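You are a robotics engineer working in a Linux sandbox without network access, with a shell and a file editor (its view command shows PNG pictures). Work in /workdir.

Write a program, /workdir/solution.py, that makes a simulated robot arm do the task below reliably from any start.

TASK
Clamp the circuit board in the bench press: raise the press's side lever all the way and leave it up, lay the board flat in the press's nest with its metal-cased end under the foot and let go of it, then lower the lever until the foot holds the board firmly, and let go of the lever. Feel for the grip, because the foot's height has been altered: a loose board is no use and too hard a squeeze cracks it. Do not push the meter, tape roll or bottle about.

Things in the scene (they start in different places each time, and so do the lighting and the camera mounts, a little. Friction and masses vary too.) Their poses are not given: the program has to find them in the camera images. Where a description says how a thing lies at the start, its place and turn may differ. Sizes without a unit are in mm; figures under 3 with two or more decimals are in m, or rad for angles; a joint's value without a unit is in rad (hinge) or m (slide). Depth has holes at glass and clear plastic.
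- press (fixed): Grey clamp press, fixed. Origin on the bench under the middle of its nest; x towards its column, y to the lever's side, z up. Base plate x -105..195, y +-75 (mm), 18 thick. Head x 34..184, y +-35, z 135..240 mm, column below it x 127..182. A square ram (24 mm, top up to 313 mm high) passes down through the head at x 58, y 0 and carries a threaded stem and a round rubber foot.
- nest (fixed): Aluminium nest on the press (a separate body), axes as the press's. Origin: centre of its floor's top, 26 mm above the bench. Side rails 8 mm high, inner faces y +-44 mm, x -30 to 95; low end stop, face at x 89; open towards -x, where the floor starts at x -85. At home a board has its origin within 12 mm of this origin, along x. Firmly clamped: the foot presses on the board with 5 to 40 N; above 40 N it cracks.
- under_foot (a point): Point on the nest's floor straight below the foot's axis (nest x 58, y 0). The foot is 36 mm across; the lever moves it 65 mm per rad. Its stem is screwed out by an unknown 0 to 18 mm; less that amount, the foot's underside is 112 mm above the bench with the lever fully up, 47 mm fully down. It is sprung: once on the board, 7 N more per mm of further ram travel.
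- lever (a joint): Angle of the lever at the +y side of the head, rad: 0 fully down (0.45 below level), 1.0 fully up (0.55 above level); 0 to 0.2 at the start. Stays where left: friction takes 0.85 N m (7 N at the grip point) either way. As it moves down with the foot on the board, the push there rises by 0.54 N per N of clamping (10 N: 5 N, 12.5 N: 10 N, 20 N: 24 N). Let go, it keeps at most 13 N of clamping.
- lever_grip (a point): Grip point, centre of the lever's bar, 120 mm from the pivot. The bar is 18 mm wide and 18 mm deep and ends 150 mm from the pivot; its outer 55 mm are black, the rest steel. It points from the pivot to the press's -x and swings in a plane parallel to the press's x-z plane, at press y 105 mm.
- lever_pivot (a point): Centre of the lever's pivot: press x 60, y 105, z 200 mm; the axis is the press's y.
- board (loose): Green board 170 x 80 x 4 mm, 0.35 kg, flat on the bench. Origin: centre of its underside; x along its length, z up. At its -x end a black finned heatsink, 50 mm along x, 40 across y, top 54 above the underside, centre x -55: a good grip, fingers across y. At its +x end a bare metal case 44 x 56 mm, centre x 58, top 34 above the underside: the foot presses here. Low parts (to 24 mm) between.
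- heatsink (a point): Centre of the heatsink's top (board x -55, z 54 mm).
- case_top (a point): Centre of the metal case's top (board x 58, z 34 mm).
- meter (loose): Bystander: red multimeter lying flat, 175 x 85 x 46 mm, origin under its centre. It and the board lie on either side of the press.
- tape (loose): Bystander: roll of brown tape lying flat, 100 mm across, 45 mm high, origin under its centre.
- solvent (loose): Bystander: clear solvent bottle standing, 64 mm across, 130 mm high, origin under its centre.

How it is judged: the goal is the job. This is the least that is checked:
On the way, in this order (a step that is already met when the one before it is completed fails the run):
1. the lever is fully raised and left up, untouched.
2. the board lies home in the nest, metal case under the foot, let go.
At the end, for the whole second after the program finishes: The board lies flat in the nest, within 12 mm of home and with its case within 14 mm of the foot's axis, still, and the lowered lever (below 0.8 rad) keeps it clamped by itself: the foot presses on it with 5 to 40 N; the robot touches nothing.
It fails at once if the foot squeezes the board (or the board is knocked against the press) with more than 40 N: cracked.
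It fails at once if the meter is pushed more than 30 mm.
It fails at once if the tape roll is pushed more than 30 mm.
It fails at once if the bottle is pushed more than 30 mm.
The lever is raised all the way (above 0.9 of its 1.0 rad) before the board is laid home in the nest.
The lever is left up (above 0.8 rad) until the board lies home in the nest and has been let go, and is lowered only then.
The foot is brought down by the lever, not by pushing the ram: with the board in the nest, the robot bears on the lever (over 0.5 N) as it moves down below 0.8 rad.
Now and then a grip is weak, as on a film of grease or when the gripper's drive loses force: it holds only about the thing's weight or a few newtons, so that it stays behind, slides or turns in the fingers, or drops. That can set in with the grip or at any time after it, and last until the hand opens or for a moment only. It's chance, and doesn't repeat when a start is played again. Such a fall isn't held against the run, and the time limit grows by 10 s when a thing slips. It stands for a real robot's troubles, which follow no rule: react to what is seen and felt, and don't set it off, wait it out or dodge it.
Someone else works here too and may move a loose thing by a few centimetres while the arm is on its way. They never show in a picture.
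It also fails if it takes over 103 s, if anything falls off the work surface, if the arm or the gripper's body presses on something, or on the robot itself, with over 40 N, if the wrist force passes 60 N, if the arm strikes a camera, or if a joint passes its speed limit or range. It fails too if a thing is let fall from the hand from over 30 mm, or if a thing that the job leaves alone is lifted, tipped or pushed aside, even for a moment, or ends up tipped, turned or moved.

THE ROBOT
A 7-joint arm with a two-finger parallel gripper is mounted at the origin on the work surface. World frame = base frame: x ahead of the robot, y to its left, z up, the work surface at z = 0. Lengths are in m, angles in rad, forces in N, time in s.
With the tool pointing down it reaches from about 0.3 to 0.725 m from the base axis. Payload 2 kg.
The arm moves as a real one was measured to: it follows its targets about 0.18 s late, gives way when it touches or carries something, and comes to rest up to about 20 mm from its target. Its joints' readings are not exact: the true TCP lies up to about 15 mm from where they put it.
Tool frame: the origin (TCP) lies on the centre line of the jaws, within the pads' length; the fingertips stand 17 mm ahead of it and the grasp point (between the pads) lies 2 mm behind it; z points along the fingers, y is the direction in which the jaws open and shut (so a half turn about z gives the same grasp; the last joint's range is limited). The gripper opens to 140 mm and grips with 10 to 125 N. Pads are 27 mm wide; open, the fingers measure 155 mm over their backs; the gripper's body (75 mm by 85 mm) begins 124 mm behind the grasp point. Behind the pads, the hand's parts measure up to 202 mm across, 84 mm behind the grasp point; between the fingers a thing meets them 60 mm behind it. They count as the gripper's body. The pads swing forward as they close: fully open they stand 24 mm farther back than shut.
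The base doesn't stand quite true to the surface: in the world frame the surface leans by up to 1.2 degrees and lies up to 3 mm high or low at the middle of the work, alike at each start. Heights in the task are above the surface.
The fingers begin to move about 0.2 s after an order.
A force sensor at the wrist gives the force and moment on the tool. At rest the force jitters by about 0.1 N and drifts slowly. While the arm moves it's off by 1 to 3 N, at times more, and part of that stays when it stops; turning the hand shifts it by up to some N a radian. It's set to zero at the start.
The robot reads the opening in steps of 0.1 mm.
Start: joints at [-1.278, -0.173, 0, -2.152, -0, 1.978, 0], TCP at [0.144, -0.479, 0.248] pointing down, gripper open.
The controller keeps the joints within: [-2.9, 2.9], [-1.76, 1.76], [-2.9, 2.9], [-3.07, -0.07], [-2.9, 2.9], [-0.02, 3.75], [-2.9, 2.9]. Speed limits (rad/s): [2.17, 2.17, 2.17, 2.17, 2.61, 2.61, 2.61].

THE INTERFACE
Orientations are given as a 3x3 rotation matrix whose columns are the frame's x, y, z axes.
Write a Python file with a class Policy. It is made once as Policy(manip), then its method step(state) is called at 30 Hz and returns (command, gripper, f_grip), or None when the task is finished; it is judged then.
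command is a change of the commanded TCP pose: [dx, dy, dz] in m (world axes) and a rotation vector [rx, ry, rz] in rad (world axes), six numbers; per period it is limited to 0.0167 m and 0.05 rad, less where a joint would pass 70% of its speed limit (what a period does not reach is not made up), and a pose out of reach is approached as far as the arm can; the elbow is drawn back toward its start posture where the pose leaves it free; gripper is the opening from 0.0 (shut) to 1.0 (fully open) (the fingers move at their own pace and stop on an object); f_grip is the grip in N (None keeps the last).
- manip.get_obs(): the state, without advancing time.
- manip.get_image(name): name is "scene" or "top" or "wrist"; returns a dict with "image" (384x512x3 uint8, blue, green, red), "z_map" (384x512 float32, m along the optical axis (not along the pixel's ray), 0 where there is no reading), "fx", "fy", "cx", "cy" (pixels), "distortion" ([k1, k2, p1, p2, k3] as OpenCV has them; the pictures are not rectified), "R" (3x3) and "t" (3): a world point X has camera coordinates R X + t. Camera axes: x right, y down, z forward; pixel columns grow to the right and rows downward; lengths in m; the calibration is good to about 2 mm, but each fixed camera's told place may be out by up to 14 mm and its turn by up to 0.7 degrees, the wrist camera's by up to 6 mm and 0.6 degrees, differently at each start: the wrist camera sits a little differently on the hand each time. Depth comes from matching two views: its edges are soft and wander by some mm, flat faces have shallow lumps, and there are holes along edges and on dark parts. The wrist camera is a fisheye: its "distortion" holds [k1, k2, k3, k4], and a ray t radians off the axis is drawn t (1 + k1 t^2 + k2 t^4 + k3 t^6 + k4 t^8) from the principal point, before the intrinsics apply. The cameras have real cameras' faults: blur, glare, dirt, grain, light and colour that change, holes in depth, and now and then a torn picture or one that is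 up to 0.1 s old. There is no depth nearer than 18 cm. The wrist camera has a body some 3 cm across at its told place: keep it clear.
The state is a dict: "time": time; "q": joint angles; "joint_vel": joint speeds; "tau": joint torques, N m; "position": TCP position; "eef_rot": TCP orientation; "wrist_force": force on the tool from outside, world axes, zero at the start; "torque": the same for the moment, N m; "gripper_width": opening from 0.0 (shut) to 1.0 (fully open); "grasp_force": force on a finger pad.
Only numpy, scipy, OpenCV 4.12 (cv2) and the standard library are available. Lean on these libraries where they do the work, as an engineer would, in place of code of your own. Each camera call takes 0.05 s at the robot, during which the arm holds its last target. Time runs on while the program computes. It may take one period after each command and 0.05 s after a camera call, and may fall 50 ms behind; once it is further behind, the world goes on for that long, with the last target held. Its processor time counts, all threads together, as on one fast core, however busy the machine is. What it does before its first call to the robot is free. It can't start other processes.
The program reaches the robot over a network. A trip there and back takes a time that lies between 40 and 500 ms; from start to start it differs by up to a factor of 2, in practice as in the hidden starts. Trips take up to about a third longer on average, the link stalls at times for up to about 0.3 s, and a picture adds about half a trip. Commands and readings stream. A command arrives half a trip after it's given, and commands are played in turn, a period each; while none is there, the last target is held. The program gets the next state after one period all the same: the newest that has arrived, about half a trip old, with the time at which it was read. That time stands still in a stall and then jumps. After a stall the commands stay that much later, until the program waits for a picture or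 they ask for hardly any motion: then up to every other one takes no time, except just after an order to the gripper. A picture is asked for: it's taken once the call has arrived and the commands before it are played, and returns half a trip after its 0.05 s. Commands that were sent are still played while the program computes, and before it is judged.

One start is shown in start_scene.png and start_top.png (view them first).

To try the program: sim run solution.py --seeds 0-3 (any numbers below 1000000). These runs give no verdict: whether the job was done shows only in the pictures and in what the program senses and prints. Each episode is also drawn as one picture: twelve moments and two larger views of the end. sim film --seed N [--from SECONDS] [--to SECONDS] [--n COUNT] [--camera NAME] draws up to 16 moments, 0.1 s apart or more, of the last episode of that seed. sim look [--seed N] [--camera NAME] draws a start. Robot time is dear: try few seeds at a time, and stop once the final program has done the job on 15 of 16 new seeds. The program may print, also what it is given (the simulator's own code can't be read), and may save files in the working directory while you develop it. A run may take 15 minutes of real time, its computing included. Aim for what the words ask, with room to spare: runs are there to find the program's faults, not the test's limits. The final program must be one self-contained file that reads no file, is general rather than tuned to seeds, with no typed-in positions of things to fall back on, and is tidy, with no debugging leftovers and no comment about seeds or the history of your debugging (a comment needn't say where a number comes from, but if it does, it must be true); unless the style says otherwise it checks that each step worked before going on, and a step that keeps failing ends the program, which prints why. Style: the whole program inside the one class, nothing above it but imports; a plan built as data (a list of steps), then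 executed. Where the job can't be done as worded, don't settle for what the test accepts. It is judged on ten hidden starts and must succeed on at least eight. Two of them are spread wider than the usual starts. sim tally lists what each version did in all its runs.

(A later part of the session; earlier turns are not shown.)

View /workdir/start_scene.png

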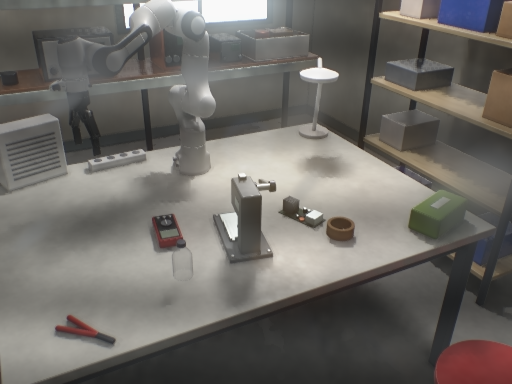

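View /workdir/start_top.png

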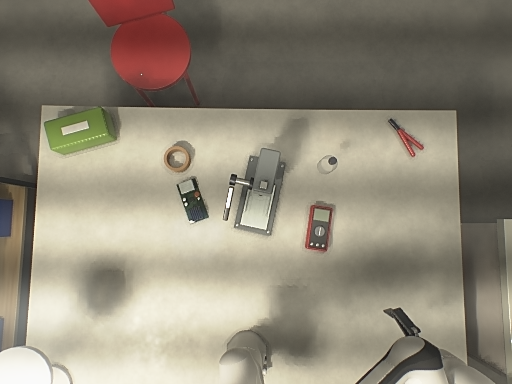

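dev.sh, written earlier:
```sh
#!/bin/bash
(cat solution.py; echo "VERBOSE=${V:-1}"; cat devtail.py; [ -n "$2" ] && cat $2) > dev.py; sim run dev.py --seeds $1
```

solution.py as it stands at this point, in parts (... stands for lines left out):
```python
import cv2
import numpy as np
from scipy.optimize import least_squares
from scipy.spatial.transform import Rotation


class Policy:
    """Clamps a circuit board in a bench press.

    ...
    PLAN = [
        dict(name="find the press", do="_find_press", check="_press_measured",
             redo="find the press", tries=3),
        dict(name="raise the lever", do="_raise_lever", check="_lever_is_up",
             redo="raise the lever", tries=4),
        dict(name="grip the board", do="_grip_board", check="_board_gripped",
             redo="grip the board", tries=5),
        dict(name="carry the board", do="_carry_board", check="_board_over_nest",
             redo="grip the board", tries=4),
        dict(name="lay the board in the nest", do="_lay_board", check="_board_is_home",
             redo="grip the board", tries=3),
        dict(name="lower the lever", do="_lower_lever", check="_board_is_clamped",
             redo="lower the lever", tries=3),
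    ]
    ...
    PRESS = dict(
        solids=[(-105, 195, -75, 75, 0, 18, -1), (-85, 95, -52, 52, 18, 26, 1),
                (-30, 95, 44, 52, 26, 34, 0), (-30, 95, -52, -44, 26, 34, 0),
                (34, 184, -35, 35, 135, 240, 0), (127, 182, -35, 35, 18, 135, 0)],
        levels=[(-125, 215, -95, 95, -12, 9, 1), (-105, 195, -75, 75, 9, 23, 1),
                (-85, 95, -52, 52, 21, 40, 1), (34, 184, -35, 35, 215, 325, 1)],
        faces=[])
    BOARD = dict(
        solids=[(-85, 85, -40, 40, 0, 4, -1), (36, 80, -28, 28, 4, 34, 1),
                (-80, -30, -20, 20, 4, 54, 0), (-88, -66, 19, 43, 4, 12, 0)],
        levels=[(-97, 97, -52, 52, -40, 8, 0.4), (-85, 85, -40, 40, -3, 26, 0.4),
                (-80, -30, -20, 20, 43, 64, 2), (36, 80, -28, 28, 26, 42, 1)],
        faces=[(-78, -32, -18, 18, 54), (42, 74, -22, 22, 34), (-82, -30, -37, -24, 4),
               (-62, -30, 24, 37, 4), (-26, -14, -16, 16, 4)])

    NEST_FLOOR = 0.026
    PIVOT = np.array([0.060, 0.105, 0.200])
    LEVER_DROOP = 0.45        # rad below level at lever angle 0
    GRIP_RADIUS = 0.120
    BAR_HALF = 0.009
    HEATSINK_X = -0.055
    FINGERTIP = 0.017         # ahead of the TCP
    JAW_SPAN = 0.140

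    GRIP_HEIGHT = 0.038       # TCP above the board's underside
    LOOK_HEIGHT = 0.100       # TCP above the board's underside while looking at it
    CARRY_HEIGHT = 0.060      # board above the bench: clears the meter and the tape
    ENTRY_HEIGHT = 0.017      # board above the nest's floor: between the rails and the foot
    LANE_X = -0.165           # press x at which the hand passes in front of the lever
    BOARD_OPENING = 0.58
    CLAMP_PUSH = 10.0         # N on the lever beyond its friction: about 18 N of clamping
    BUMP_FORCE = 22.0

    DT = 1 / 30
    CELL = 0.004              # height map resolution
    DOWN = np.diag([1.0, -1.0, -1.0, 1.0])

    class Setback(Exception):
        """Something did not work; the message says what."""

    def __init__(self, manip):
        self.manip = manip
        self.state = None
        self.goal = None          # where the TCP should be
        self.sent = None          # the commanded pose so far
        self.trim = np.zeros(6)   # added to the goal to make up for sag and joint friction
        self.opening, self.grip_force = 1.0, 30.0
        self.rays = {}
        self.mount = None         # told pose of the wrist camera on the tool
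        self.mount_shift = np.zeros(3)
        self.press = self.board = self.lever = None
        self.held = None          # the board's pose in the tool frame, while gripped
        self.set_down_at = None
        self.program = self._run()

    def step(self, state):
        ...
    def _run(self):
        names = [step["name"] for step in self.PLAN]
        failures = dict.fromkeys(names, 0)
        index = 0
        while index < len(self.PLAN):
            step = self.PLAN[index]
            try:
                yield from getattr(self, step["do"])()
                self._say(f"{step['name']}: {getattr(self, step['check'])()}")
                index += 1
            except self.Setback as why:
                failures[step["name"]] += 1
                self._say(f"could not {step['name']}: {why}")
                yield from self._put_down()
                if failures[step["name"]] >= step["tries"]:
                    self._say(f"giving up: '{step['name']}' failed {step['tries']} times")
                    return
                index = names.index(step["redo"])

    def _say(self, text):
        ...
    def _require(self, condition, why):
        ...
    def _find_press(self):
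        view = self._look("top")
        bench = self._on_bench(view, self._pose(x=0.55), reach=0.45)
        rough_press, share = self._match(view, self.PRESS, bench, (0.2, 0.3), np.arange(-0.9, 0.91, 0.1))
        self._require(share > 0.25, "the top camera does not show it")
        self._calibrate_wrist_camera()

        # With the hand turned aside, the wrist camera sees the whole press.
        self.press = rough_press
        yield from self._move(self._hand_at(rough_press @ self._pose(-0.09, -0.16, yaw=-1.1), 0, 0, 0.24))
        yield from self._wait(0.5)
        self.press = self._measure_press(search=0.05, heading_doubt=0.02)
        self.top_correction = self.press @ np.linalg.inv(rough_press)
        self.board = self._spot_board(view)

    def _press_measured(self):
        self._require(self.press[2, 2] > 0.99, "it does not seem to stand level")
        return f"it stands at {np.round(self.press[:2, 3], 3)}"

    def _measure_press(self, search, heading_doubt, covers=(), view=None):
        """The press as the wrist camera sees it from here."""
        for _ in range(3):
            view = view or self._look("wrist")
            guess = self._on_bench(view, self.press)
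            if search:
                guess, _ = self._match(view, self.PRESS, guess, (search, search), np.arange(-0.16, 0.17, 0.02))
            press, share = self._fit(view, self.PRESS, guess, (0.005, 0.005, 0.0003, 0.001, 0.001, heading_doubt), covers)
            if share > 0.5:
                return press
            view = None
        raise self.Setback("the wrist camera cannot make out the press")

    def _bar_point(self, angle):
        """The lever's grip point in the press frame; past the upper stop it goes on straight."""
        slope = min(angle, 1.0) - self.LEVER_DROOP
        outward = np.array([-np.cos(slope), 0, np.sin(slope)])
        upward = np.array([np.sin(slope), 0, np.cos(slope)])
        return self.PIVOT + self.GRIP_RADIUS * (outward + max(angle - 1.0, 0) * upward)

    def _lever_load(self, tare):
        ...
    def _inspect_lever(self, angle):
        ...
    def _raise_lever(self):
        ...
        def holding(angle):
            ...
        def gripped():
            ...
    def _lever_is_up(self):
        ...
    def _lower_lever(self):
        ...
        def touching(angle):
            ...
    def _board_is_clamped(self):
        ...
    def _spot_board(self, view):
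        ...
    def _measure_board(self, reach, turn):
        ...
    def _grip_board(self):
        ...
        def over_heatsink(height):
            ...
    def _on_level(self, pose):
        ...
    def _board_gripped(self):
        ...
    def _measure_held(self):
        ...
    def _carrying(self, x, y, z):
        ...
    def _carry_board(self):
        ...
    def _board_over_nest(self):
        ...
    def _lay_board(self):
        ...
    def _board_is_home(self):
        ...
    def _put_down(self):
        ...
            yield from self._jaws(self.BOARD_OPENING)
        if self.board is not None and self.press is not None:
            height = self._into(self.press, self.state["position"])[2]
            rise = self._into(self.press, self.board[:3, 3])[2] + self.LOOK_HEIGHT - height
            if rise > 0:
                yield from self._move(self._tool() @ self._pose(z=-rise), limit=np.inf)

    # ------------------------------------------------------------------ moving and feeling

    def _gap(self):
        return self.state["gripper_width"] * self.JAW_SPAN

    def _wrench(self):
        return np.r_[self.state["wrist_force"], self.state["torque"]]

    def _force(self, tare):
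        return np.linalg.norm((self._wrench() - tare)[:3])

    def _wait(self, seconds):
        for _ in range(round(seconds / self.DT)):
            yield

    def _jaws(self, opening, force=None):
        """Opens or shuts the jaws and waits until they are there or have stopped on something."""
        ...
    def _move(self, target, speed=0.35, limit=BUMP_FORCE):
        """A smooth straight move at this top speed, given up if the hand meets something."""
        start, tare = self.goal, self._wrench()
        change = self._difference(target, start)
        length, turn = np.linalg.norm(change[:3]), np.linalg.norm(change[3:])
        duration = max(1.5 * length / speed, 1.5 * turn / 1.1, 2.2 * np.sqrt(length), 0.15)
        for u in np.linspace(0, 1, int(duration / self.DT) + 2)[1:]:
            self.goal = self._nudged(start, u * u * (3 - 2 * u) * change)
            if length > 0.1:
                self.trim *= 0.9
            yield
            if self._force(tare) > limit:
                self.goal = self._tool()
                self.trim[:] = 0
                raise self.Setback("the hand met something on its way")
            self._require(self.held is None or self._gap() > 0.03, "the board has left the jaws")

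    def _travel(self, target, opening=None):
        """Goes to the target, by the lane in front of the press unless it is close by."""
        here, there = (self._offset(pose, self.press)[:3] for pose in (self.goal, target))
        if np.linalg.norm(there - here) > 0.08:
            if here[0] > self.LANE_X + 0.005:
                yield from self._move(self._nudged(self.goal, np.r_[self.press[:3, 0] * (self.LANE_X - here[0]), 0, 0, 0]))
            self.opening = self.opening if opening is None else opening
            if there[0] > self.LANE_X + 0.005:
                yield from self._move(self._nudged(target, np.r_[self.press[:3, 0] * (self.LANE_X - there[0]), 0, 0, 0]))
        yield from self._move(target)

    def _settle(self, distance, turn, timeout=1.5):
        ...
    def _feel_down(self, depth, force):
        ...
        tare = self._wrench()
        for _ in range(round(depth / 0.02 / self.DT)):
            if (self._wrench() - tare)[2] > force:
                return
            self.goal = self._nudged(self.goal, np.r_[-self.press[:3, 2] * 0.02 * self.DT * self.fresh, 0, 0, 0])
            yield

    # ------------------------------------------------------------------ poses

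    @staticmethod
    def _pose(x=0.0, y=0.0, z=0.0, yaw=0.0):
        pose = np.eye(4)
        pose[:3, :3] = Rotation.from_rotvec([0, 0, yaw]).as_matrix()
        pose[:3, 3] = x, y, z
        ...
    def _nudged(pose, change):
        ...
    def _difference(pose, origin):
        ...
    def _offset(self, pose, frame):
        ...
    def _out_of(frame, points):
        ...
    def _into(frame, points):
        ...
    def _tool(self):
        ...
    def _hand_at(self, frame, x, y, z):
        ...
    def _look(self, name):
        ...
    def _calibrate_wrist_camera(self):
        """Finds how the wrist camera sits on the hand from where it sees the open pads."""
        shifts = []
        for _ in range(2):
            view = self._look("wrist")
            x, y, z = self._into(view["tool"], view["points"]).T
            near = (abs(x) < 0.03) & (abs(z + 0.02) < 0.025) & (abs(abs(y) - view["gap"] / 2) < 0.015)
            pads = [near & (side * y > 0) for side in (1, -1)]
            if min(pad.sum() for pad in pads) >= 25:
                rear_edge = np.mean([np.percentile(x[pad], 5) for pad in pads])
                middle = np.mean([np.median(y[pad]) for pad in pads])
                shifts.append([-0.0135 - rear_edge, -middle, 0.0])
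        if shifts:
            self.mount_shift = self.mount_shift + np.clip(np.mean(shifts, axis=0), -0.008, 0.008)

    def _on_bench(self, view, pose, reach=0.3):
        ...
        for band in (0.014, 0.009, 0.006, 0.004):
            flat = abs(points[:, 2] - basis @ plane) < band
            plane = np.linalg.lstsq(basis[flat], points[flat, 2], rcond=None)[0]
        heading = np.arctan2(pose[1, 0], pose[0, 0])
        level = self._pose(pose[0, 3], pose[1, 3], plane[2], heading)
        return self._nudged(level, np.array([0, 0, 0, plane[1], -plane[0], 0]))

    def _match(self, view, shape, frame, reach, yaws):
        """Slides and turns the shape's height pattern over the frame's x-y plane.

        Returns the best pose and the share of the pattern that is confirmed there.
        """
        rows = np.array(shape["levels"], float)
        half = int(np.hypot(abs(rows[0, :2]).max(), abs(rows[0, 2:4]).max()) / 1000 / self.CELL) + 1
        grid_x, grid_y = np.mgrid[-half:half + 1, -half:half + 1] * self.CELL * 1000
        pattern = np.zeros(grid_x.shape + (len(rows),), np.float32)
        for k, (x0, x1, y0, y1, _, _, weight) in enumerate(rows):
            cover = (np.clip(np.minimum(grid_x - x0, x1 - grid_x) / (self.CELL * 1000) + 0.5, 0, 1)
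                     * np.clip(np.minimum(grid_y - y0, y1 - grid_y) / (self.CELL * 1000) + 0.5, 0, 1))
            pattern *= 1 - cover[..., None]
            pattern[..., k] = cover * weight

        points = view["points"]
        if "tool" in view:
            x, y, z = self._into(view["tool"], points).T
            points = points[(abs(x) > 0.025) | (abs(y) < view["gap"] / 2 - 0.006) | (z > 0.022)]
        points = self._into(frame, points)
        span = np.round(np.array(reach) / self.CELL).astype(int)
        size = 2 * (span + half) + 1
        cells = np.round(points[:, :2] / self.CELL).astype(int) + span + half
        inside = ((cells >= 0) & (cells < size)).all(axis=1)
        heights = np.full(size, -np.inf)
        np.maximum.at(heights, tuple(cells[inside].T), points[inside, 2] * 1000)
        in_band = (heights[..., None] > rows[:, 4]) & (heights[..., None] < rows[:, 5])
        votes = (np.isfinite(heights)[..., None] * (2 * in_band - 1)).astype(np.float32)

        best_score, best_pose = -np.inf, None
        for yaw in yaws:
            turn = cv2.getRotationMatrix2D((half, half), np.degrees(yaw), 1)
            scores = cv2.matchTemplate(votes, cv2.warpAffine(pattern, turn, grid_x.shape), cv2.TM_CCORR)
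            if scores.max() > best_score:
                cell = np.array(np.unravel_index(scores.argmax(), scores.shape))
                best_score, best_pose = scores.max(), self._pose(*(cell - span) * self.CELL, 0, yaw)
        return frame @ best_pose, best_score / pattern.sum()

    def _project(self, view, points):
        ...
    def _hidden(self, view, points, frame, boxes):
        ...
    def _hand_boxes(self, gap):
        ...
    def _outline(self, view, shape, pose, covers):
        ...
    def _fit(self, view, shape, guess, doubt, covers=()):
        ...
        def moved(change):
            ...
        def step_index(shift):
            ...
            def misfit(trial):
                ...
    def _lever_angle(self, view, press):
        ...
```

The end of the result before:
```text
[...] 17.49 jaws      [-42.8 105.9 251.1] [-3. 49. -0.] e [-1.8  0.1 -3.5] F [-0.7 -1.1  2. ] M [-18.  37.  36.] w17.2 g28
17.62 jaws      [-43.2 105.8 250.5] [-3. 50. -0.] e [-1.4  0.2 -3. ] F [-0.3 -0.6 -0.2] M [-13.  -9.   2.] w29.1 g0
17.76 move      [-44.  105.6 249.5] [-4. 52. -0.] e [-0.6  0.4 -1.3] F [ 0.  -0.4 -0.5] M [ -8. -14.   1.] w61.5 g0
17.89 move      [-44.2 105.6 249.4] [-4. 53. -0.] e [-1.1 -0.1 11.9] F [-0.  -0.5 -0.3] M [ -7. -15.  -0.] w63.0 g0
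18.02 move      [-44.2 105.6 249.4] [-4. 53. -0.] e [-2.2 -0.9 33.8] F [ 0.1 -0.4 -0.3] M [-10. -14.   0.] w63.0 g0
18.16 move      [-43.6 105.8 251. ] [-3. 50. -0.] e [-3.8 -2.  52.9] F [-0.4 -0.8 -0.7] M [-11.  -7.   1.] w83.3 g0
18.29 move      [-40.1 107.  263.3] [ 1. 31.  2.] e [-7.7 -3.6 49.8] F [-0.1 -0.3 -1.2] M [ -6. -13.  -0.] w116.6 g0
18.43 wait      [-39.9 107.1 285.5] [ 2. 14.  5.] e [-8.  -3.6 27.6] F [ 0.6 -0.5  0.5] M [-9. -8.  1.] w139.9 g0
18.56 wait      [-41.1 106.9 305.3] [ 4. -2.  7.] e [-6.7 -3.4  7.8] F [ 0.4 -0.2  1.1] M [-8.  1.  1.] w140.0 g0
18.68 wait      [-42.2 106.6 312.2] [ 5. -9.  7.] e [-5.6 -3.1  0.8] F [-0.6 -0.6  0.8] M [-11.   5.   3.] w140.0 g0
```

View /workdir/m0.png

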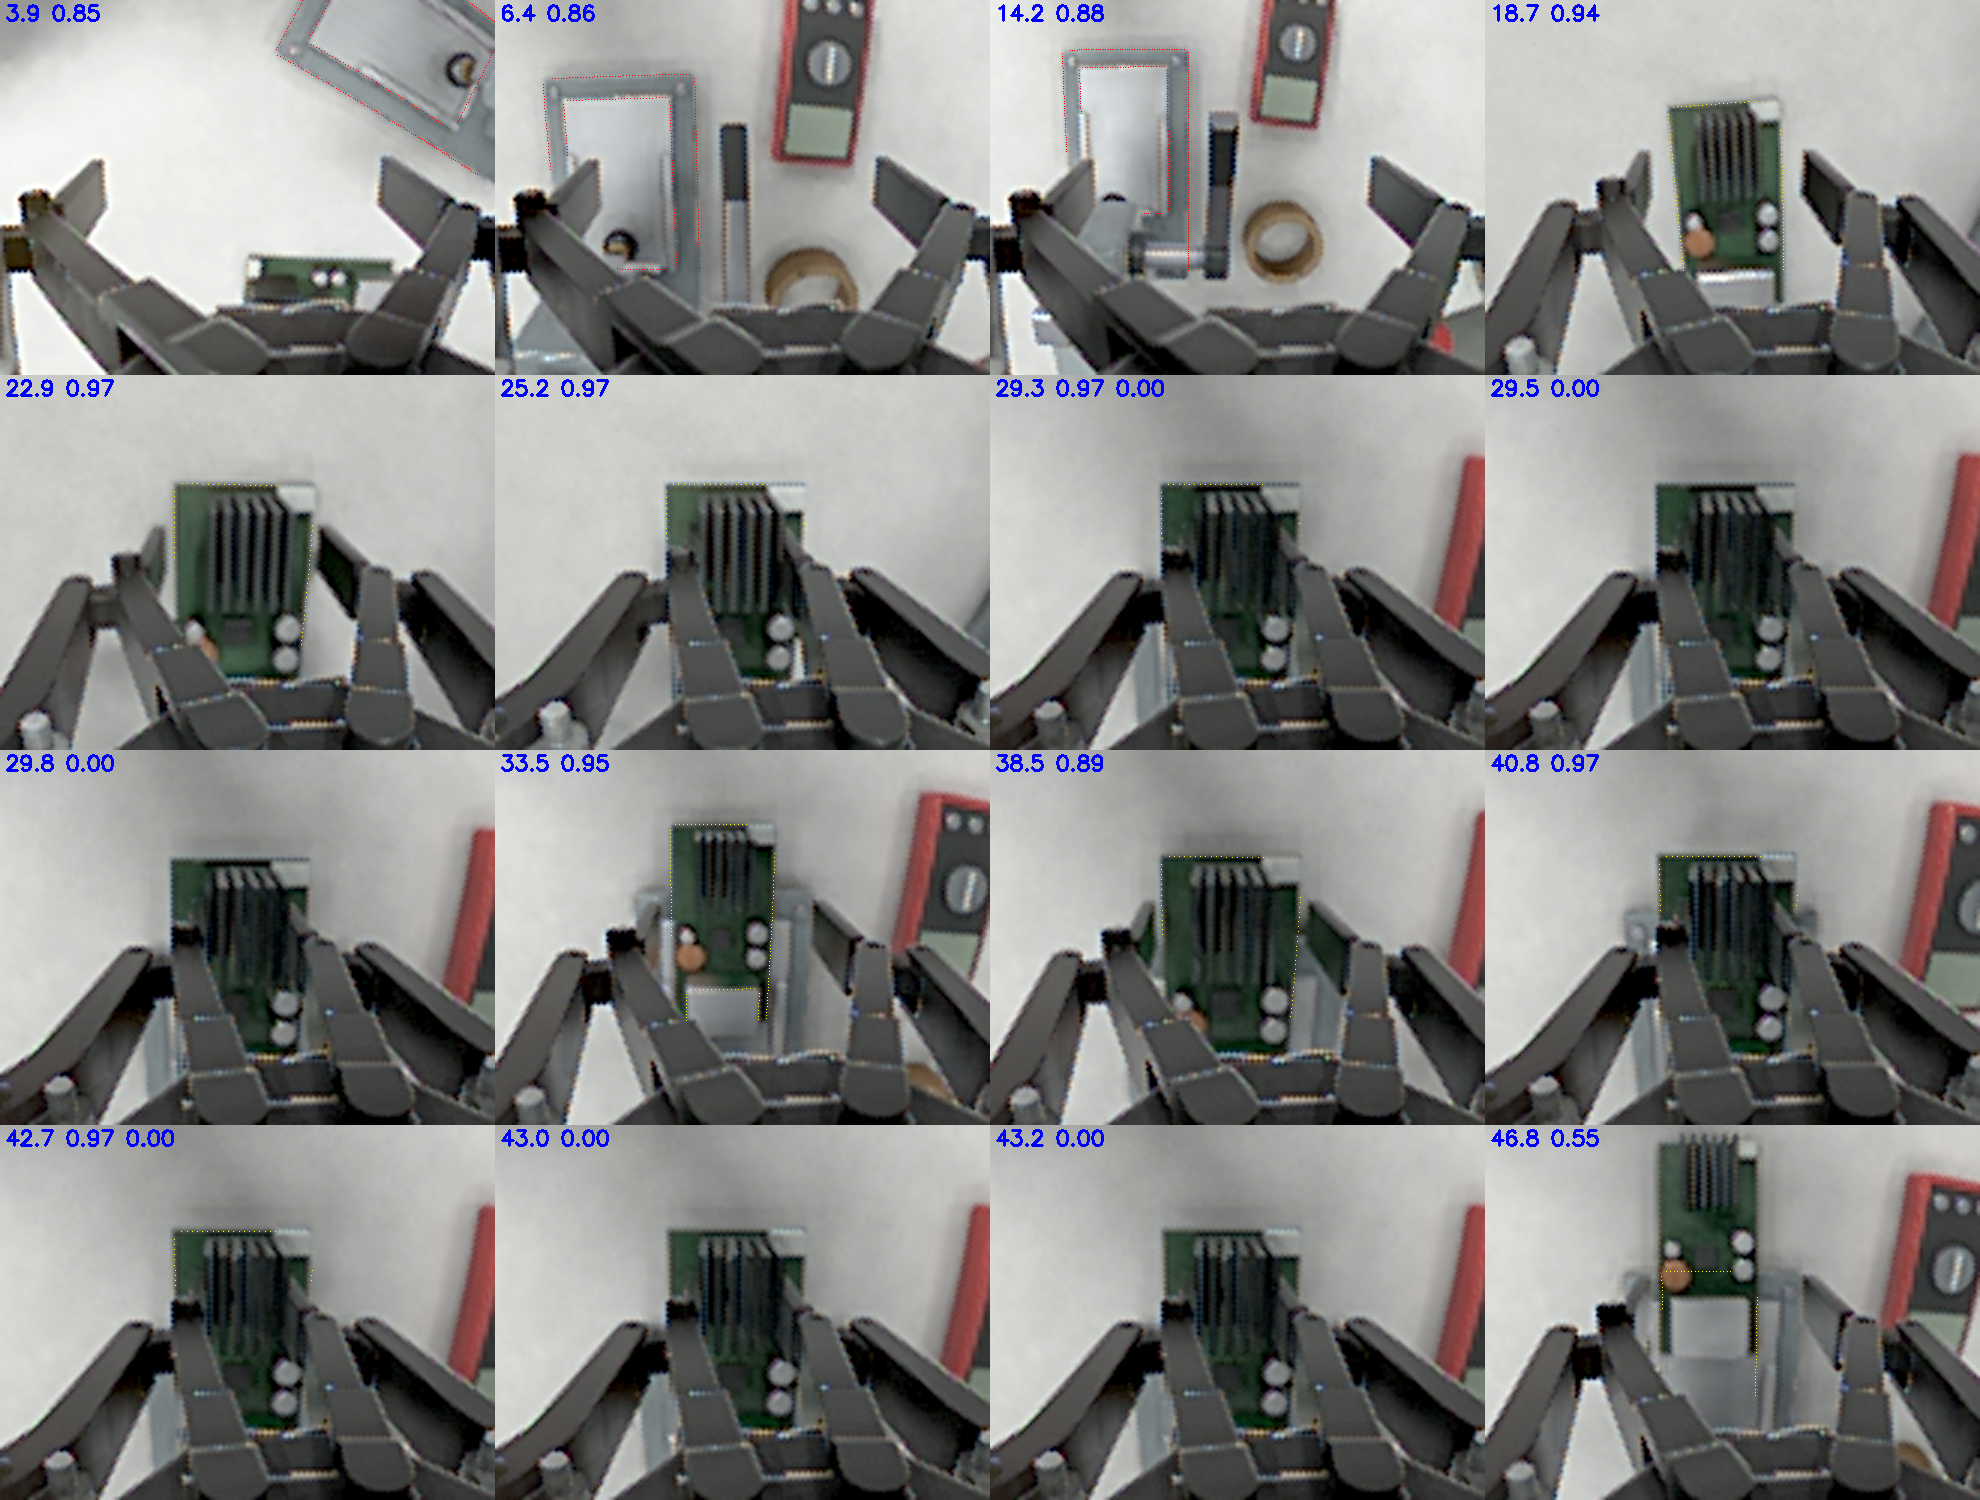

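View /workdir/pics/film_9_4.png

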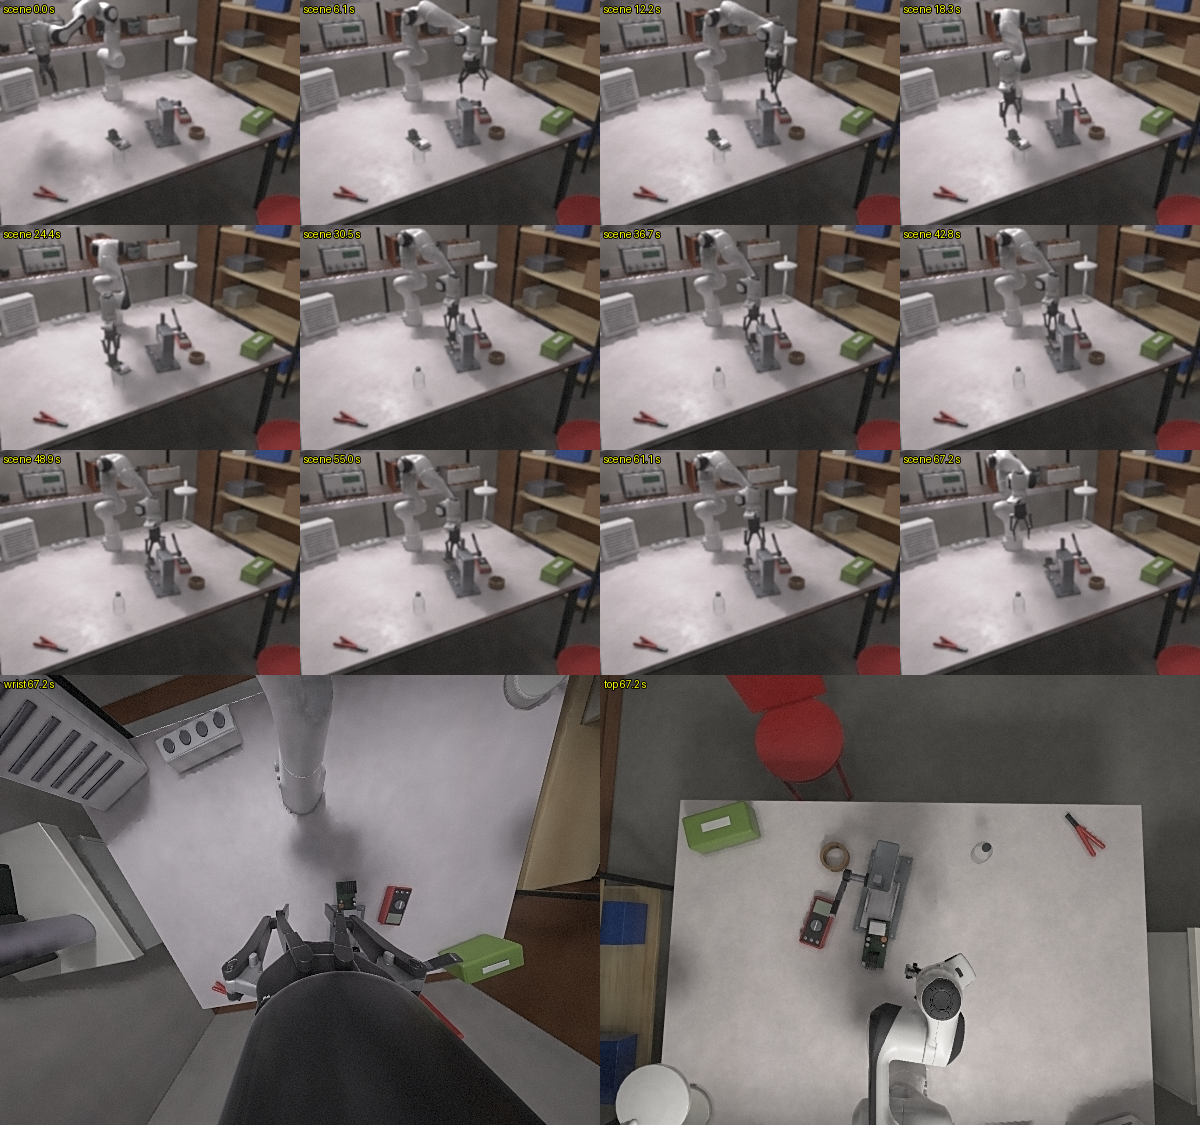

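```bash
cd /workdir; python3 - <<'E'
s=open('solution.py').read()
a=s.index("    def _bar_point"); b=s.index("    # ------------------------------------------------------------------ moving and feeling")
s=s[:a]+'''    def _on_bar(self, angle, above=0.0):
        """The lever's grip point, or a point that far off its upper side, in the press frame."""
        slope = angle - self.LEVER_DROOP
        outward = np.array([-np.cos(slope), 0, np.sin(slope)])
        return self.PIVOT + self.GRIP_RADIUS * outward + above * self._upward(angle)

    def _upward(self, angle):
        """The way the lever's bar moves as it rises, in the press frame."""
        return np.array([np.sin(angle - self.LEVER_DROOP), 0, np.cos(angle - self.LEVER_DROOP)])

    def _work_lever(self, hand_on_lever, aim, tare):
        """Draws the hand along the lever's arc towards the angle `aim`.

        The arm gives way under load, so its goal leads it along the arc's tangent.
        Returns the angle that the hand has reached and the lever's upward push on it.
        """
        angles = np.linspace(-0.4, 1.4, 10)
        heights = [hand_on_lever(angle)[2, 3] for angle in angles]
        reached = np.interp(self.state["position"][2], heights, angles)
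        upward = self.lever_frame[:3, :3] @ self._upward(reached)
        self.goal = hand_on_lever(reached)
        self.goal[:3, 3] += (aim - reached) * self.GRIP_RADIUS * upward
        return reached, (self.state["wrist_force"] - tare) @ upward

    def _inspect_lever(self, angle):
        """Looks down on the lever, which is at most at this angle, and measures it."""
        self.opening = 1.0
        yield from self._move(self._hand_at(self.press, *self._on_bar(angle) + [0, 0, 0.055]))
        yield from self._wait(0.45)
        yield from self._jaws(1.0)
        for _ in range(3):
            view = self._look("wrist")
            self.lever_frame = self._measure_press(view, heading_doubt=0.005)
            self.lever = self._lever_angle(view, self.lever_frame)
            if self.lever is not None:
                return
        raise self.Setback("the wrist camera cannot make out the lever")

    def _raise_lever(self):
        def holding(angle):
            return self._hand_at(self.lever_frame, *self._on_bar(angle) - [0, 0, 0.008])

        if self.lever is None:
            yield from self._inspect_lever(self.lever_at_most)
        aim, self.lever, self.lever_at_most = self.lever, None, 1.0
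        self.opening = 0.45
        yield from self._move(holding(aim) @ self._pose(z=-0.045))
        yield from self._move(holding(aim), speed=0.12)
        yield from self._settle(0.004, 0.03)
        tare = self.state["wrist_force"]
        yield from self._jaws(0.0, force=22.0)

        # Pull until the upper stop is felt, or the bar is lost.
        while abs(self._gap() - 2 * self.BAR_HALF) < 0.008 and self._force(tare) < 30:
            reached, push = self._work_lever(holding, aim, tare)
            if push < (-19 if reached > 0.92 else -26) or reached > 1.15 or aim > 2.0:
                break
            aim += self.fresh * self.DT * np.interp(reached, [0.7, 0.92], [0.6, 0.3])
            yield
        self.goal = self._tool() @ self._pose(z=-0.008)
        yield from self._wait(0.15)
        yield from self._jaws(0.45)
        yield from self._inspect_lever(1.0)

    def _lever_is_up(self):
        self._require(self.lever > 0.94, f"it stayed at {self.lever:.2f} rad")
        return f"it is at {self.lever:.2f} rad"

    def _lower_lever(self):
        """Presses the lever down with the shut fingertips until the foot is felt to bear."""
        def touching(angle):
            # The hand leans back so that the same edge of the fingertips bears all the way.
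            edge = self._nudged(np.eye(4), np.r_[self._on_bar(angle, self.BAR_HALF), 0, -0.35, 0])
            return self._hand_at(self.lever_frame @ edge, self.PAD_HALF, 0, self.FINGERTIP)

        if self.lever is None:
            yield from self._inspect_lever(1.0)
        start, self.lever = self.lever, None
        aim = start + 0.12
        yield from self._travel(touching(aim + 0.08), opening=0.0)
        yield from self._move(touching(aim))
        yield from self._settle(0.003, 0.02)
        yield from self._jaws(0.0, force=60.0)
        tare = self.state["wrist_force"]

        pushes, free_pushes = [], []
        while True:
            reached, push = self._work_lever(touching, aim, tare)
            pushes.append(push)
            if 0.55 < reached < min(0.8, start - 0.1):
                free_pushes.append(push)
            friction = np.clip(np.median(free_pushes), 5.0, 9.5) if free_pushes else self.LEVER_FRICTION
            wanted = friction + self.CLAMP_PUSH - np.median(pushes[-3:])
            if wanted <= 0 or reached < 0.05 or aim < -0.8 or self._force(tare) > 28:
                break
            aim -= self.fresh * self.DT * min(np.interp(reached, [0.55, 0.75], [0.22, 0.4]),
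                                              np.interp(wanted, [1, 7, 9], [0.07, 0.22, 0.4]))
            yield
        for _ in range(12):
            yield
            pushes.append(self._work_lever(touching, aim, tare)[1])
        self.clamping = (np.median(pushes[-8:]) - friction) / self.PUSH_PER_CLAMPING
        yield from self._move(touching(reached + 0.2), speed=0.12, limit=np.inf)
        yield from self._inspect_lever(reached + 0.15)

    def _board_is_clamped(self):
        self._require(0.1 < self.lever < 0.56, f"it is at {self.lever:.2f} rad, where the foot is not on the case")
        self._require(self.clamping > 10, f"the foot was felt to press with only {self.clamping:.0f} N")
        return f"pressed to {self.clamping:.0f} N, let go, and it stays at {self.lever:.2f} rad"

    # ------------------------------------------------------------------ the board

    def _spot_board(self, view):
        """The board's rough pose from the top camera, or None."""
        bench = self._on_bench(view, self._pose(x=0.5), reach=0.45)
        press = np.linalg.inv(self.top_correction) @ self.press
        board, share = self._match(view, self.BOARD, bench, (0.26, 0.54), np.arange(-1.5, 1.51, 0.15), press)
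        return self._resting(self.top_correction @ board, self.press) if share > 0.22 else None

    def _support(self, points, press):
        """Height of the press's low parts under each point; 0 over the bench."""
        x, y, _ = 1000 * self._into(press, points).T
        height = np.zeros(len(points))
        for x0, x1, y0, y1, _, top, _ in self.PRESS["solids"][:4]:
            height[(x > x0) & (x < x1) & (y > y0) & (y < y1)] = top / 1000
        return height

    def _resting(self, board, press):
        """Takes a board pose at bench level and lifts and tilts it to rest on what is under it."""
        underside = np.mgrid[-0.08:0.081:0.008, -0.036:0.037:0.004, :1].reshape(3, -1).T
        support = self._support(self._out_of(board, underside), press)
        if not support.any():
            return board
        planes = np.c_[underside[:, :2], np.ones(len(underside))]
        along, across, height = linprog([0, 0, 1], A_ub=-planes, b_ub=-support, bounds=(None, None)).x
        return board @ self._nudged(np.eye(4), np.array([0, 0, height, np.arctan(across), -np.arctan(along), 0]))

    def _measure_board(self, reach, turn):
        """Finds the board, lying on the bench or on the press, near where it was last known."""
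        for _ in range(3):
            view = self._look("wrist")
            flat, confirmed = self._match(view, self.BOARD, self._on_bench(view, self.board), (reach, reach),
                                          np.arange(-turn, turn + 0.01, 0.05), self.press)
            guess = self._resting(flat, self.press)
            tilt = 0.003 if guess is flat else 0.04
            board, share = self._fit(view, self.BOARD, guess, (0.004, 0.005, 0.1 * tilt + 0.001, tilt, tilt, 0.07))
            if confirmed > 0.15 and share > 0.5:
                return board
        self.board = None
        raise self.Setback("the board is not where it was")

    def _grip_board(self):
        def over_heatsink(height):
            return self._hand_at(self.board, self.HEATSINK_X, 0, height)

        self.opening = self.BOARD_OPENING
        if self.board is None:
            yield from self._travel(self._hand_at(self.press, self.LANE_X, 0, 0.25))
            yield from self._move(self._hand_at(self._pose(yaw=-1.0), 0.4, 0, 0.25))
            yield from self._wait(0.4)
            self.board = self._spot_board(self._look("top"))
            self._require(self.board is not None, "the top camera does not show it")
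        yield from self._travel(over_heatsink(self.LOOK_HEIGHT))
        for _ in range(3):
            yield from self._wait(0.45)
            self.board = self._measure_board(reach=0.08, turn=0.5)
            miss = self._offset(over_heatsink(self.LOOK_HEIGHT), self._tool())
            yield from self._move(over_heatsink(self.LOOK_HEIGHT - 0.015))
            if np.linalg.norm(miss[:2]) < 0.025 and abs(miss[5]) < 0.2:
                break
        yield from self._move(over_heatsink(self.GRIP_HEIGHT), speed=0.07, limit=9.0)
        yield from self._settle(0.004, 0.015)

        # The board may have been moved in the meantime.
        self.board = self._measure_board(reach=0.04, turn=0.25)
        miss = self._offset(over_heatsink(self.GRIP_HEIGHT), self._tool())
        self._require(np.linalg.norm(miss[:2]) < 0.009 and abs(miss[5]) < 0.12, "it has moved")
        yield from self._jaws(0.0, force=80.0)

        # The jaws square the board and centre it; the picture tells the rest.
        along, _, up = self._offset(self.board, self._tool() @ self.DOWN)[:3]
        self.held = self.DOWN @ self._pose(along, 0, up)
        self.held_as_seen = None
        self.picked_at = self.goal
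        self._measure_held()
        x, y, z, _, _, yaw = self._offset(self.board, self.press)
        height = self.CARRY_HEIGHT if z < 0.005 else self.NEST_FLOOR + self.ENTRY_HEIGHT
        yield from self._move(self._carrying(x, y, height, yaw), speed=0.12)
        yield from self._wait(0.45)

    def _board_gripped(self):
        self._measure_held()
        return f"it hangs level, with the jaws {1000 * self._gap():.0f} mm apart"

    def _measure_held(self):
        """Checks that the board sits in the jaws as it did at first; returns the view and its pose."""
        self._require(abs(self._gap() - 0.04) < 0.006, "the heatsink is not in the jaws")
        for _ in range(3):
            view = self._look("wrist")
            board, share = self._fit(view, self.BOARD, view["tool"] @ self.held,
                                     (0.003, 0.0015, 0.003, 0.005, 0.025, 0.004))
            seen = np.linalg.inv(view["tool"]) @ board
            if share > 0.5 and self.held_as_seen is None:
                self.held_as_seen = seen
            if share > 0.5 and (abs(self._offset(seen, self.held_as_seen)) < self.SLIP).all():
                return view, board
        raise self.Setback("it has slipped in the jaws")

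    def _carrying(self, x, y, z, yaw=0.0):
        """The tool pose that puts the held board level at this place in the press frame."""
        return self.press @ self._pose(x, y, z, yaw) @ np.linalg.inv(self.held)

    def _carry_board(self):
        entry = self.NEST_FLOOR + self.ENTRY_HEIGHT
        x, y, _, _, _, yaw = self._offset(self.goal @ self.held, self.press)
        if abs(y) > 0.03 or abs(yaw) > 0.3:
            for waypoint in self._route(self._carrying(self.LANE_X - self.HEATSINK_X, 0, self.CARRY_HEIGHT)):
                yield from self._move(waypoint, speed=0.25)
                self._measure_held()
        yield from self._move(self._carrying(self.HOME_X, 0, entry), speed=0.12, limit=12.0)
        yield from self._settle(0.003, 0.01)

    def _board_over_nest(self):
        """Measures the held board and the press in the same pictures."""
        sights = []
        for _ in range(2):
            view, board = self._measure_held()
            press = self._measure_press(view, heading_doubt=0.003, covers=[(board, self.BOARD["solids"])])
            sights.append([self._difference(press, self.press), self._offset(board, view["tool"] @ self.held)])
        press_change, board_change = np.mean(sights, axis=0)
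        self.press = self._nudged(self.press, press_change)
        self.held = self.held @ self._pose(*board_change[:2], yaw=board_change[5])
        x, y, z = self._offset(self._tool() @ self.held, self.press)[:3]
        self._require(np.hypot(x, y) < 0.025, "it is not over the nest")
        return f"it hangs {1000 * (z - self.NEST_FLOOR):.0f} mm over the nest"

    def _lay_board(self):
        y, yaw = self.aim
        yield from self._move(self._carrying(self.HOME_X, y, self.NEST_FLOOR + self.ENTRY_HEIGHT - 0.004, yaw))
        yield from self._settle(0.0015, 0.004, timeout=2.0)
        yield from self._feel_down(5.5)
        yield from self._let_go()

    def _board_is_home(self):
        self.board = self._measure_board(reach=0.03, turn=0.15)
        press = self._measure_press(None, heading_doubt=0.003, covers=[(self.board, self.BOARD["solids"])])
        x, y, z, roll, _, yaw = self._offset(self.board, press @ self._pose(z=self.NEST_FLOOR))
        where = f"it lies {1000 * x:.1f} mm along, {1000 * y:.1f} mm across and {1000 * z:.1f} mm up, {roll:.3f} {yaw:.3f}"
        home = abs(x) < 0.009 and abs(y) < 0.006 and z < 0.003 and abs(roll) < 0.05
        if not home:
            self.aim = np.clip(self.aim - [y, yaw], [-0.004, -0.02], [0.004, 0.02])
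        self._require(home, where)
        return where

    def _let_go(self):
        """Opens the jaws on a board that has been set down and rises to look at it."""
        self.board, self.held = self._tool() @ self.held, None
        self.goal = self._tool()
        yield from self._jaws(self.BOARD_OPENING)
        yield from self._rise()

    def _rise(self):
        """Lifts the hand straight up to where it clears the heatsink and sees the board."""
        x, y, z = self._into(self.press, self.state["position"])
        clear = self.LOOK_HEIGHT - 0.01 + self.NEST_FLOOR * (abs(y) < 0.1)
        if z < clear:
            yield from self._move(self._nudged(self._tool(), np.r_[self.press[:3, 2] * (clear - z), 0, 0, 0]),
                                  limit=np.inf)
            yield from self._wait(0.45)

    def _recover(self):
        """After a setback: sets a held board down gently and lifts the open hand clear."""
        if self.held is not None:
            x, y, _ = self._offset(self._tool() @ self.held, self.press)[:3]
            try:
                if self._gap() > 0.03 and abs(y) < 0.17 and np.hypot(x, y) > 0.04:
                    above = self._nudged(self.picked_at, np.array([0, 0, self.CARRY_HEIGHT - 0.01, 0, 0, 0]))
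                    for waypoint in self._route(above):
                        yield from self._move(waypoint, speed=0.2)
            except self.Setback as why:
                self._say(f"could not take the board back: {why}")
            if self._gap() > 0.03:
                # A light grip lets a tilted board turn flat as it lands.
                yield from self._feel_down(4.0)
                self.grip_force = 10.0
                yield from self._feel_down(5.0)
            yield from self._let_go()
        elif self.press is not None:
            self.opening = max(self.opening, 0.45)
            yield from self._wait(0.5)
            yield from self._rise()

'''+s[b:]
a=s.index("    def _wrench"); b=s.index("    def _wait")
s=s[:a]+'''    def _force(self, tare):
        return np.linalg.norm(self.state["wrist_force"] - tare)

'''+s[b:]
s=s.replace("self.goal, self._wrench()",'self.goal, self.state["wrist_force"]')
a=s.index("    def _travel"); b=s.index("    # ------------------------------------------------------------------ poses")
s=s[:a]+'''    def _route(self, target):
        """Waypoints to the target, by the lane in front of the press unless it is close by."""
        here, there = (self._into(self.press, pose[:3, 3]) for pose in (self.goal, target))
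        if np.linalg.norm(there - here) < 0.08:
            return [target]
        return [self._nudged(pose, np.r_[self.press[:3, 0] * (self.LANE_X - x), 0, 0, 0])
                for pose, x in ((self.goal, here[0]), (target, there[0])) if x > self.LANE_X + 0.005] + [target]

    def _travel(self, target, opening=None):
        """Follows the route to the target, setting the jaws once the first leg is behind."""
        for waypoint in self._route(target):
            yield from self._move(waypoint)
            self.opening = self.opening if opening is None else opening

    def _settle(self, distance, turn, timeout=1.5):
        """Trims the command until the arm reads as being this close to its goal."""
        yield from self._wait(0.4)
        for _ in range(round(timeout / self.DT)):
            error = self._difference(self.goal, self._tool())
            if np.linalg.norm(error[:3]) < distance and np.linalg.norm(error[3:]) < turn:
                return
            self.trim += self.fresh * self.TRIM_RATE * self.DT * error
            yield

    def _feel_down(self, force):
        """Lowers the hand slowly, holding its line, until it bears with this much more force."""
        tare, down = self.state["wrist_force"], -self.press[:3, 2]
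        for _ in range(round(6 / self.DT)):
            bearing = (tare - self.state["wrist_force"]) @ down
            if bearing > force:
                return
            if bearing < 2:
                error = self._difference(self.goal, self._tool())
                error[:3] -= (error[:3] @ down) * down
                self.trim += self.fresh * self.TRIM_RATE * self.DT * error
            self.goal = self._nudged(self.goal, np.r_[down * 0.02 * self.DT * self.fresh, 0, 0, 0])
            yield

'''+s[b:]
a=s.index("    def _measure_press"); b=s.index("    def _on_bar")
s=s[:a]+'''    def _measure_press(self, view, heading_doubt, covers=(), search=False):
        """The press as the wrist camera sees it, in this view or, failing that, in a new one."""
        for _ in range(3):
            view = view or self._look("wrist")
            guess = self._on_bench(view, self.press)
            if search:
                guess, _ = self._match(view, self.PRESS, guess, (0.05, 0.05), np.arange(-0.16, 0.17, 0.02))
            doubt = (0.007, 0.007, 0.0003, 0.001, 0.001, heading_doubt)
            press, share = self._fit(view, self.PRESS, guess, doubt, covers)
            if share > 0.5:
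                return press
            view = None
        raise self.Setback("the wrist camera cannot make out the press")

'''+s[b:]
s=s.replace("self._measure_press(search=0.05, heading_doubt=0.02)","self._measure_press(None, heading_doubt=0.02, search=True)")
s=s.replace("yield from self._put_down()","yield from self._recover()")
s=s.replace("import least_squares","import least_squares, linprog")
s=s.replace("def _match(self, view, shape, frame, reach, yaws):","def _match(self, view, shape, frame, reach, yaws, press=None):")
s=s.replace("""        Returns the best pose and the share of the pattern that is confirmed there.
""","""        If the press is given, heights count from its low parts where they lie over those.
        Returns the best pose and the share of the pattern that is confirmed there.
""")
s=s.replace("""        points = self._into(frame, points)
        span""","""        points = self._into(frame, points)
        span""")
s=s.replace("""        heights = np.full(size, -np.inf)
        np.maximum.at(heights, tuple(cells[inside].T), points[inside, 2] * 1000)
""","""        points = points[inside]
        support = 0 if press is None else self._support(self._out_of(frame, points), press)
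        heights = np.full(size, -np.inf)
        np.maximum.at(heights, tuple(cells[inside].T), (points[:, 2] - support) * 1000)
""")
s=s.replace("(-80, -30, -20, 20, 43, 64, 2), (36, 80, -28, 28, 26, 42, 1)","(-80, -30, -20, 20, 44, 80, 2), (36, 80, -28, 28, 26, 44, 1)")
s=s.replace("    JAW_SPAN = 0.140\n","    PAD_HALF = 0.0135\n    JAW_SPAN = 0.140\n    LEVER_FRICTION = 7.0      # N at the grip point\n    PUSH_PER_CLAMPING = 0.54\n")
s=s.replace("-0.0135 - rear_edge","-self.PAD_HALF - rear_edge")
s=s.replace("CARRY_HEIGHT = 0.060 ","CARRY_HEIGHT = 0.055 ")
s=s.replace("    BUMP_FORCE = 22.0\n","    BUMP_FORCE = 22.0\n    HOME_X = -0.003           # where the board is laid: short of the end stop\n    SLIP = np.array([0.003, 0.003, 0.005, 0.05, 0.05, 0.05])   # largest change of pose in the jaws\n    TRIM_RATE = 1.8           # 1/s\n")
s=s.replace("        self.set_down_at = None\n","        self.held_as_seen = self.picked_at = None\n        self.lever_at_most = 0.2\n        self.aim = np.zeros(2)\n")
open('solution.py','w').write(s)
E
./dev.sh 4-5
```

```text
seed 4: ran (49.71 s, 0.88 s of it while the program computed)
  peaks (forces smoothed over 0.04 s; joint_speed as a share of its limit): {'wrist_N': 30.9, 'joint_speed': 0.6}
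  printed:
    data/d_13962550.pkl
       top match 0.55
       3.9 PRESS _measure_press q=0.83 m=0.47 [ 2.4  0.8  0.2 -0.1  0.4 -2.1]
       top match 0.57
    [  3.9 s] find the press: it stands at [0.6 0.1]
       6.5 PRESS _measure_press q=0.84 m=0.57 [ 9.9  4.6 -0.1  0.  -0.3 -1.3]
       13.4 PRESS _measure_press q=0.89 m=0.57 [  9.4   1.4  -0.3  -0.1  -0.2 -16.3]
    [ 13.4 s] raise the lever: it is at 0.98 rad
       17.8 BOARD _measure_board q=0.93 m=0.43 [ 0.8  3.3 -0.8 -1.1  0.9 70.5]
       20.4 BOARD _measure_board q=1.00 m=0.38 [  4.5   0.2  -0.5  -0.5  -0.8 -13.9]
       21.6 BOARD _measure_held q=0.97 m=0.38 [-0.5 -0.1  0.1 -3.1 -0.8 -0.7]
       23.1 BOARD _measure_held q=0.97 m=0.38 [ 0.1  0.3  0.6 -2.2 -7.1  0.1]
    [ 23.1 s] grip the board: it hangs level, with the jaws 38 mm apart
       24.4 BOARD _measure_held q=0.97 m=0.38 [ 0.2  0.3  0.1 -1.2  3.4 -0.2]
       26.5 BOARD _measure_held q=0.97 m=0.38 [ 0.3  0.6  0.4 -4.2 -8.3  0.1]
       29.6 BOARD _measure_held q=1.00 m=0.38 [-0.5  0.1 -0.3 -4.5 -0.3  1. ]
       29.6 PRESS _measure_press q=0.79 m=0.38 [ 6.   4.5 -0.2 -0.  -0.3 -4.5]
       29.9 BOARD _measure_held q=1.00 m=0.38 [-0.6  0.2  0.4 -1.5 -2.2  1. ]
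       29.9 PRESS _measure_press q=0.91 m=0.38 [  5.4   3.6  -0.2  -0.   -0.3 -17.8]
    [ 29.9 s] carry the board: it hangs 17 mm over the nest
       35.5 BOARD _measure_board q=0.78 m=0.42 [ 4.7  1.1 -1.1 20.7 20.3 11.9]
       35.8 PRESS _measure_press q=0.70 m=0.42 [ 3.9 -0.   0.   0.   0.2  1.9]
    [ 35.8 s] lay the board in the nest: it lies -3.5 mm along, 2.2 mm across and -1.2 mm up, 0.021 0.002
    [ 38.7 s] could not lower the lever: the hand met something on its way
       40.5 PRESS _measure_press q=0.81 m=0.42 [ 2.4 -1.8 -0.1 -0.2  0.1 -1.8]
       48.2 PRESS _measure_press q=0.91 m=0.42 [ 3.1 -0.   0.1 -0.  -0.  -0.8]
    [ 48.2 s] lower the lever: pressed to 21 N, let go, and it stays at 0.30 rad
seed 5: ran (40.67 s, 0.91 s of it while the program computed)
  peaks (forces smoothed over 0.04 s; joint_speed as a share of its limit): {'wrist_N': 18.91, 'joint_speed': 0.53}
  printed:
    data/d_13962553.pkl
       top match 0.57
       3.3 PRESS _measure_press q=0.87 m=0.49 [ 0.8 -1.9 -0.6 -0.4  0.7 -0.9]
       top match 0.53
    [  3.3 s] find the press: it stands at [ 0.6 -0. ]
       5.9 PRESS _measure_press q=0.98 m=0.53 [ 5.1  5.9 -0.4  0.1 -0.2 -7.6]
       12.3 PRESS _measure_press q=0.95 m=0.53 [ 5.9  4.3 -0.1 -0.3 -0.  -7.4]
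    [ 12.3 s] raise the lever: it is at 0.99 rad
       15.2 BOARD _measure_board q=0.99 m=0.41 [  3.9   9.   -1.1  -2.2  -0.3 136.2]
       17.8 BOARD _measure_board q=0.92 m=0.34 [  2.8  -0.4  -0.5  -0.1  -0.8 -12.9]
       19.0 BOARD _measure_held q=0.97 m=0.34 [ 0.1  1.   0.1 -0.5 -1.9 -2.2]
       20.1 BOARD _measure_held q=1.00 m=0.34 [ 0.2  0.8  0.1 -1.3 -4.7 -0.9]
    [ 20.1 s] grip the board: it hangs level, with the jaws 37 mm apart
       22.4 BOARD _measure_held q=1.00 m=0.34 [ 0.   1.   0.2 -3.7 -8.9 -1.3]
       25.2 BOARD _measure_held q=1.00 m=0.34 [-1.2  0.7  0.1 -3.  -7.1 -0.6]
       25.2 PRESS _measure_press q=0.81 m=0.34 [ 3.3  7.2 -0.2 -0.1 -0.1 -0.8]
       25.4 BOARD _measure_held q=1.00 m=0.34 [-1.2  0.7  0.4 -1.2 -6.6 -0.6]
       25.4 PRESS _measure_press q=0.79 m=0.34 [ 3.5  7.2 -0.4 -0.1 -0.1 -0. ]
    [ 25.4 s] carry the board: it hangs 16 mm over the nest
       29.0 BOARD _measure_board q=0.63 m=0.51 [ 2.2 -1.1 -0.7 -9.  -0.7 -5. ]
       29.2 PRESS _measure_press q=0.73 m=0.51 [-0.4 -2.  -0.  -0.3  0.1 -2.4]
    [ 29.2 s] lay the board in the nest: it lies 2.3 mm along, 1.0 mm across and -0.7 mm up, -0.009 -0.002
       39.2 PRESS _measure_press q=0.94 m=0.51 [  2.4  -0.6  -0.3   0.   -0.1 -13.1]
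    [ 39.2 s] lower the lever: pressed to 23 N, let go, and it stays at 0.22 rad
seed 4 drawn, picture: /workdir/pics/film_11_4.png
seed 5 drawn, picture: /workdir/pics/film_11_5.png
2 run
```

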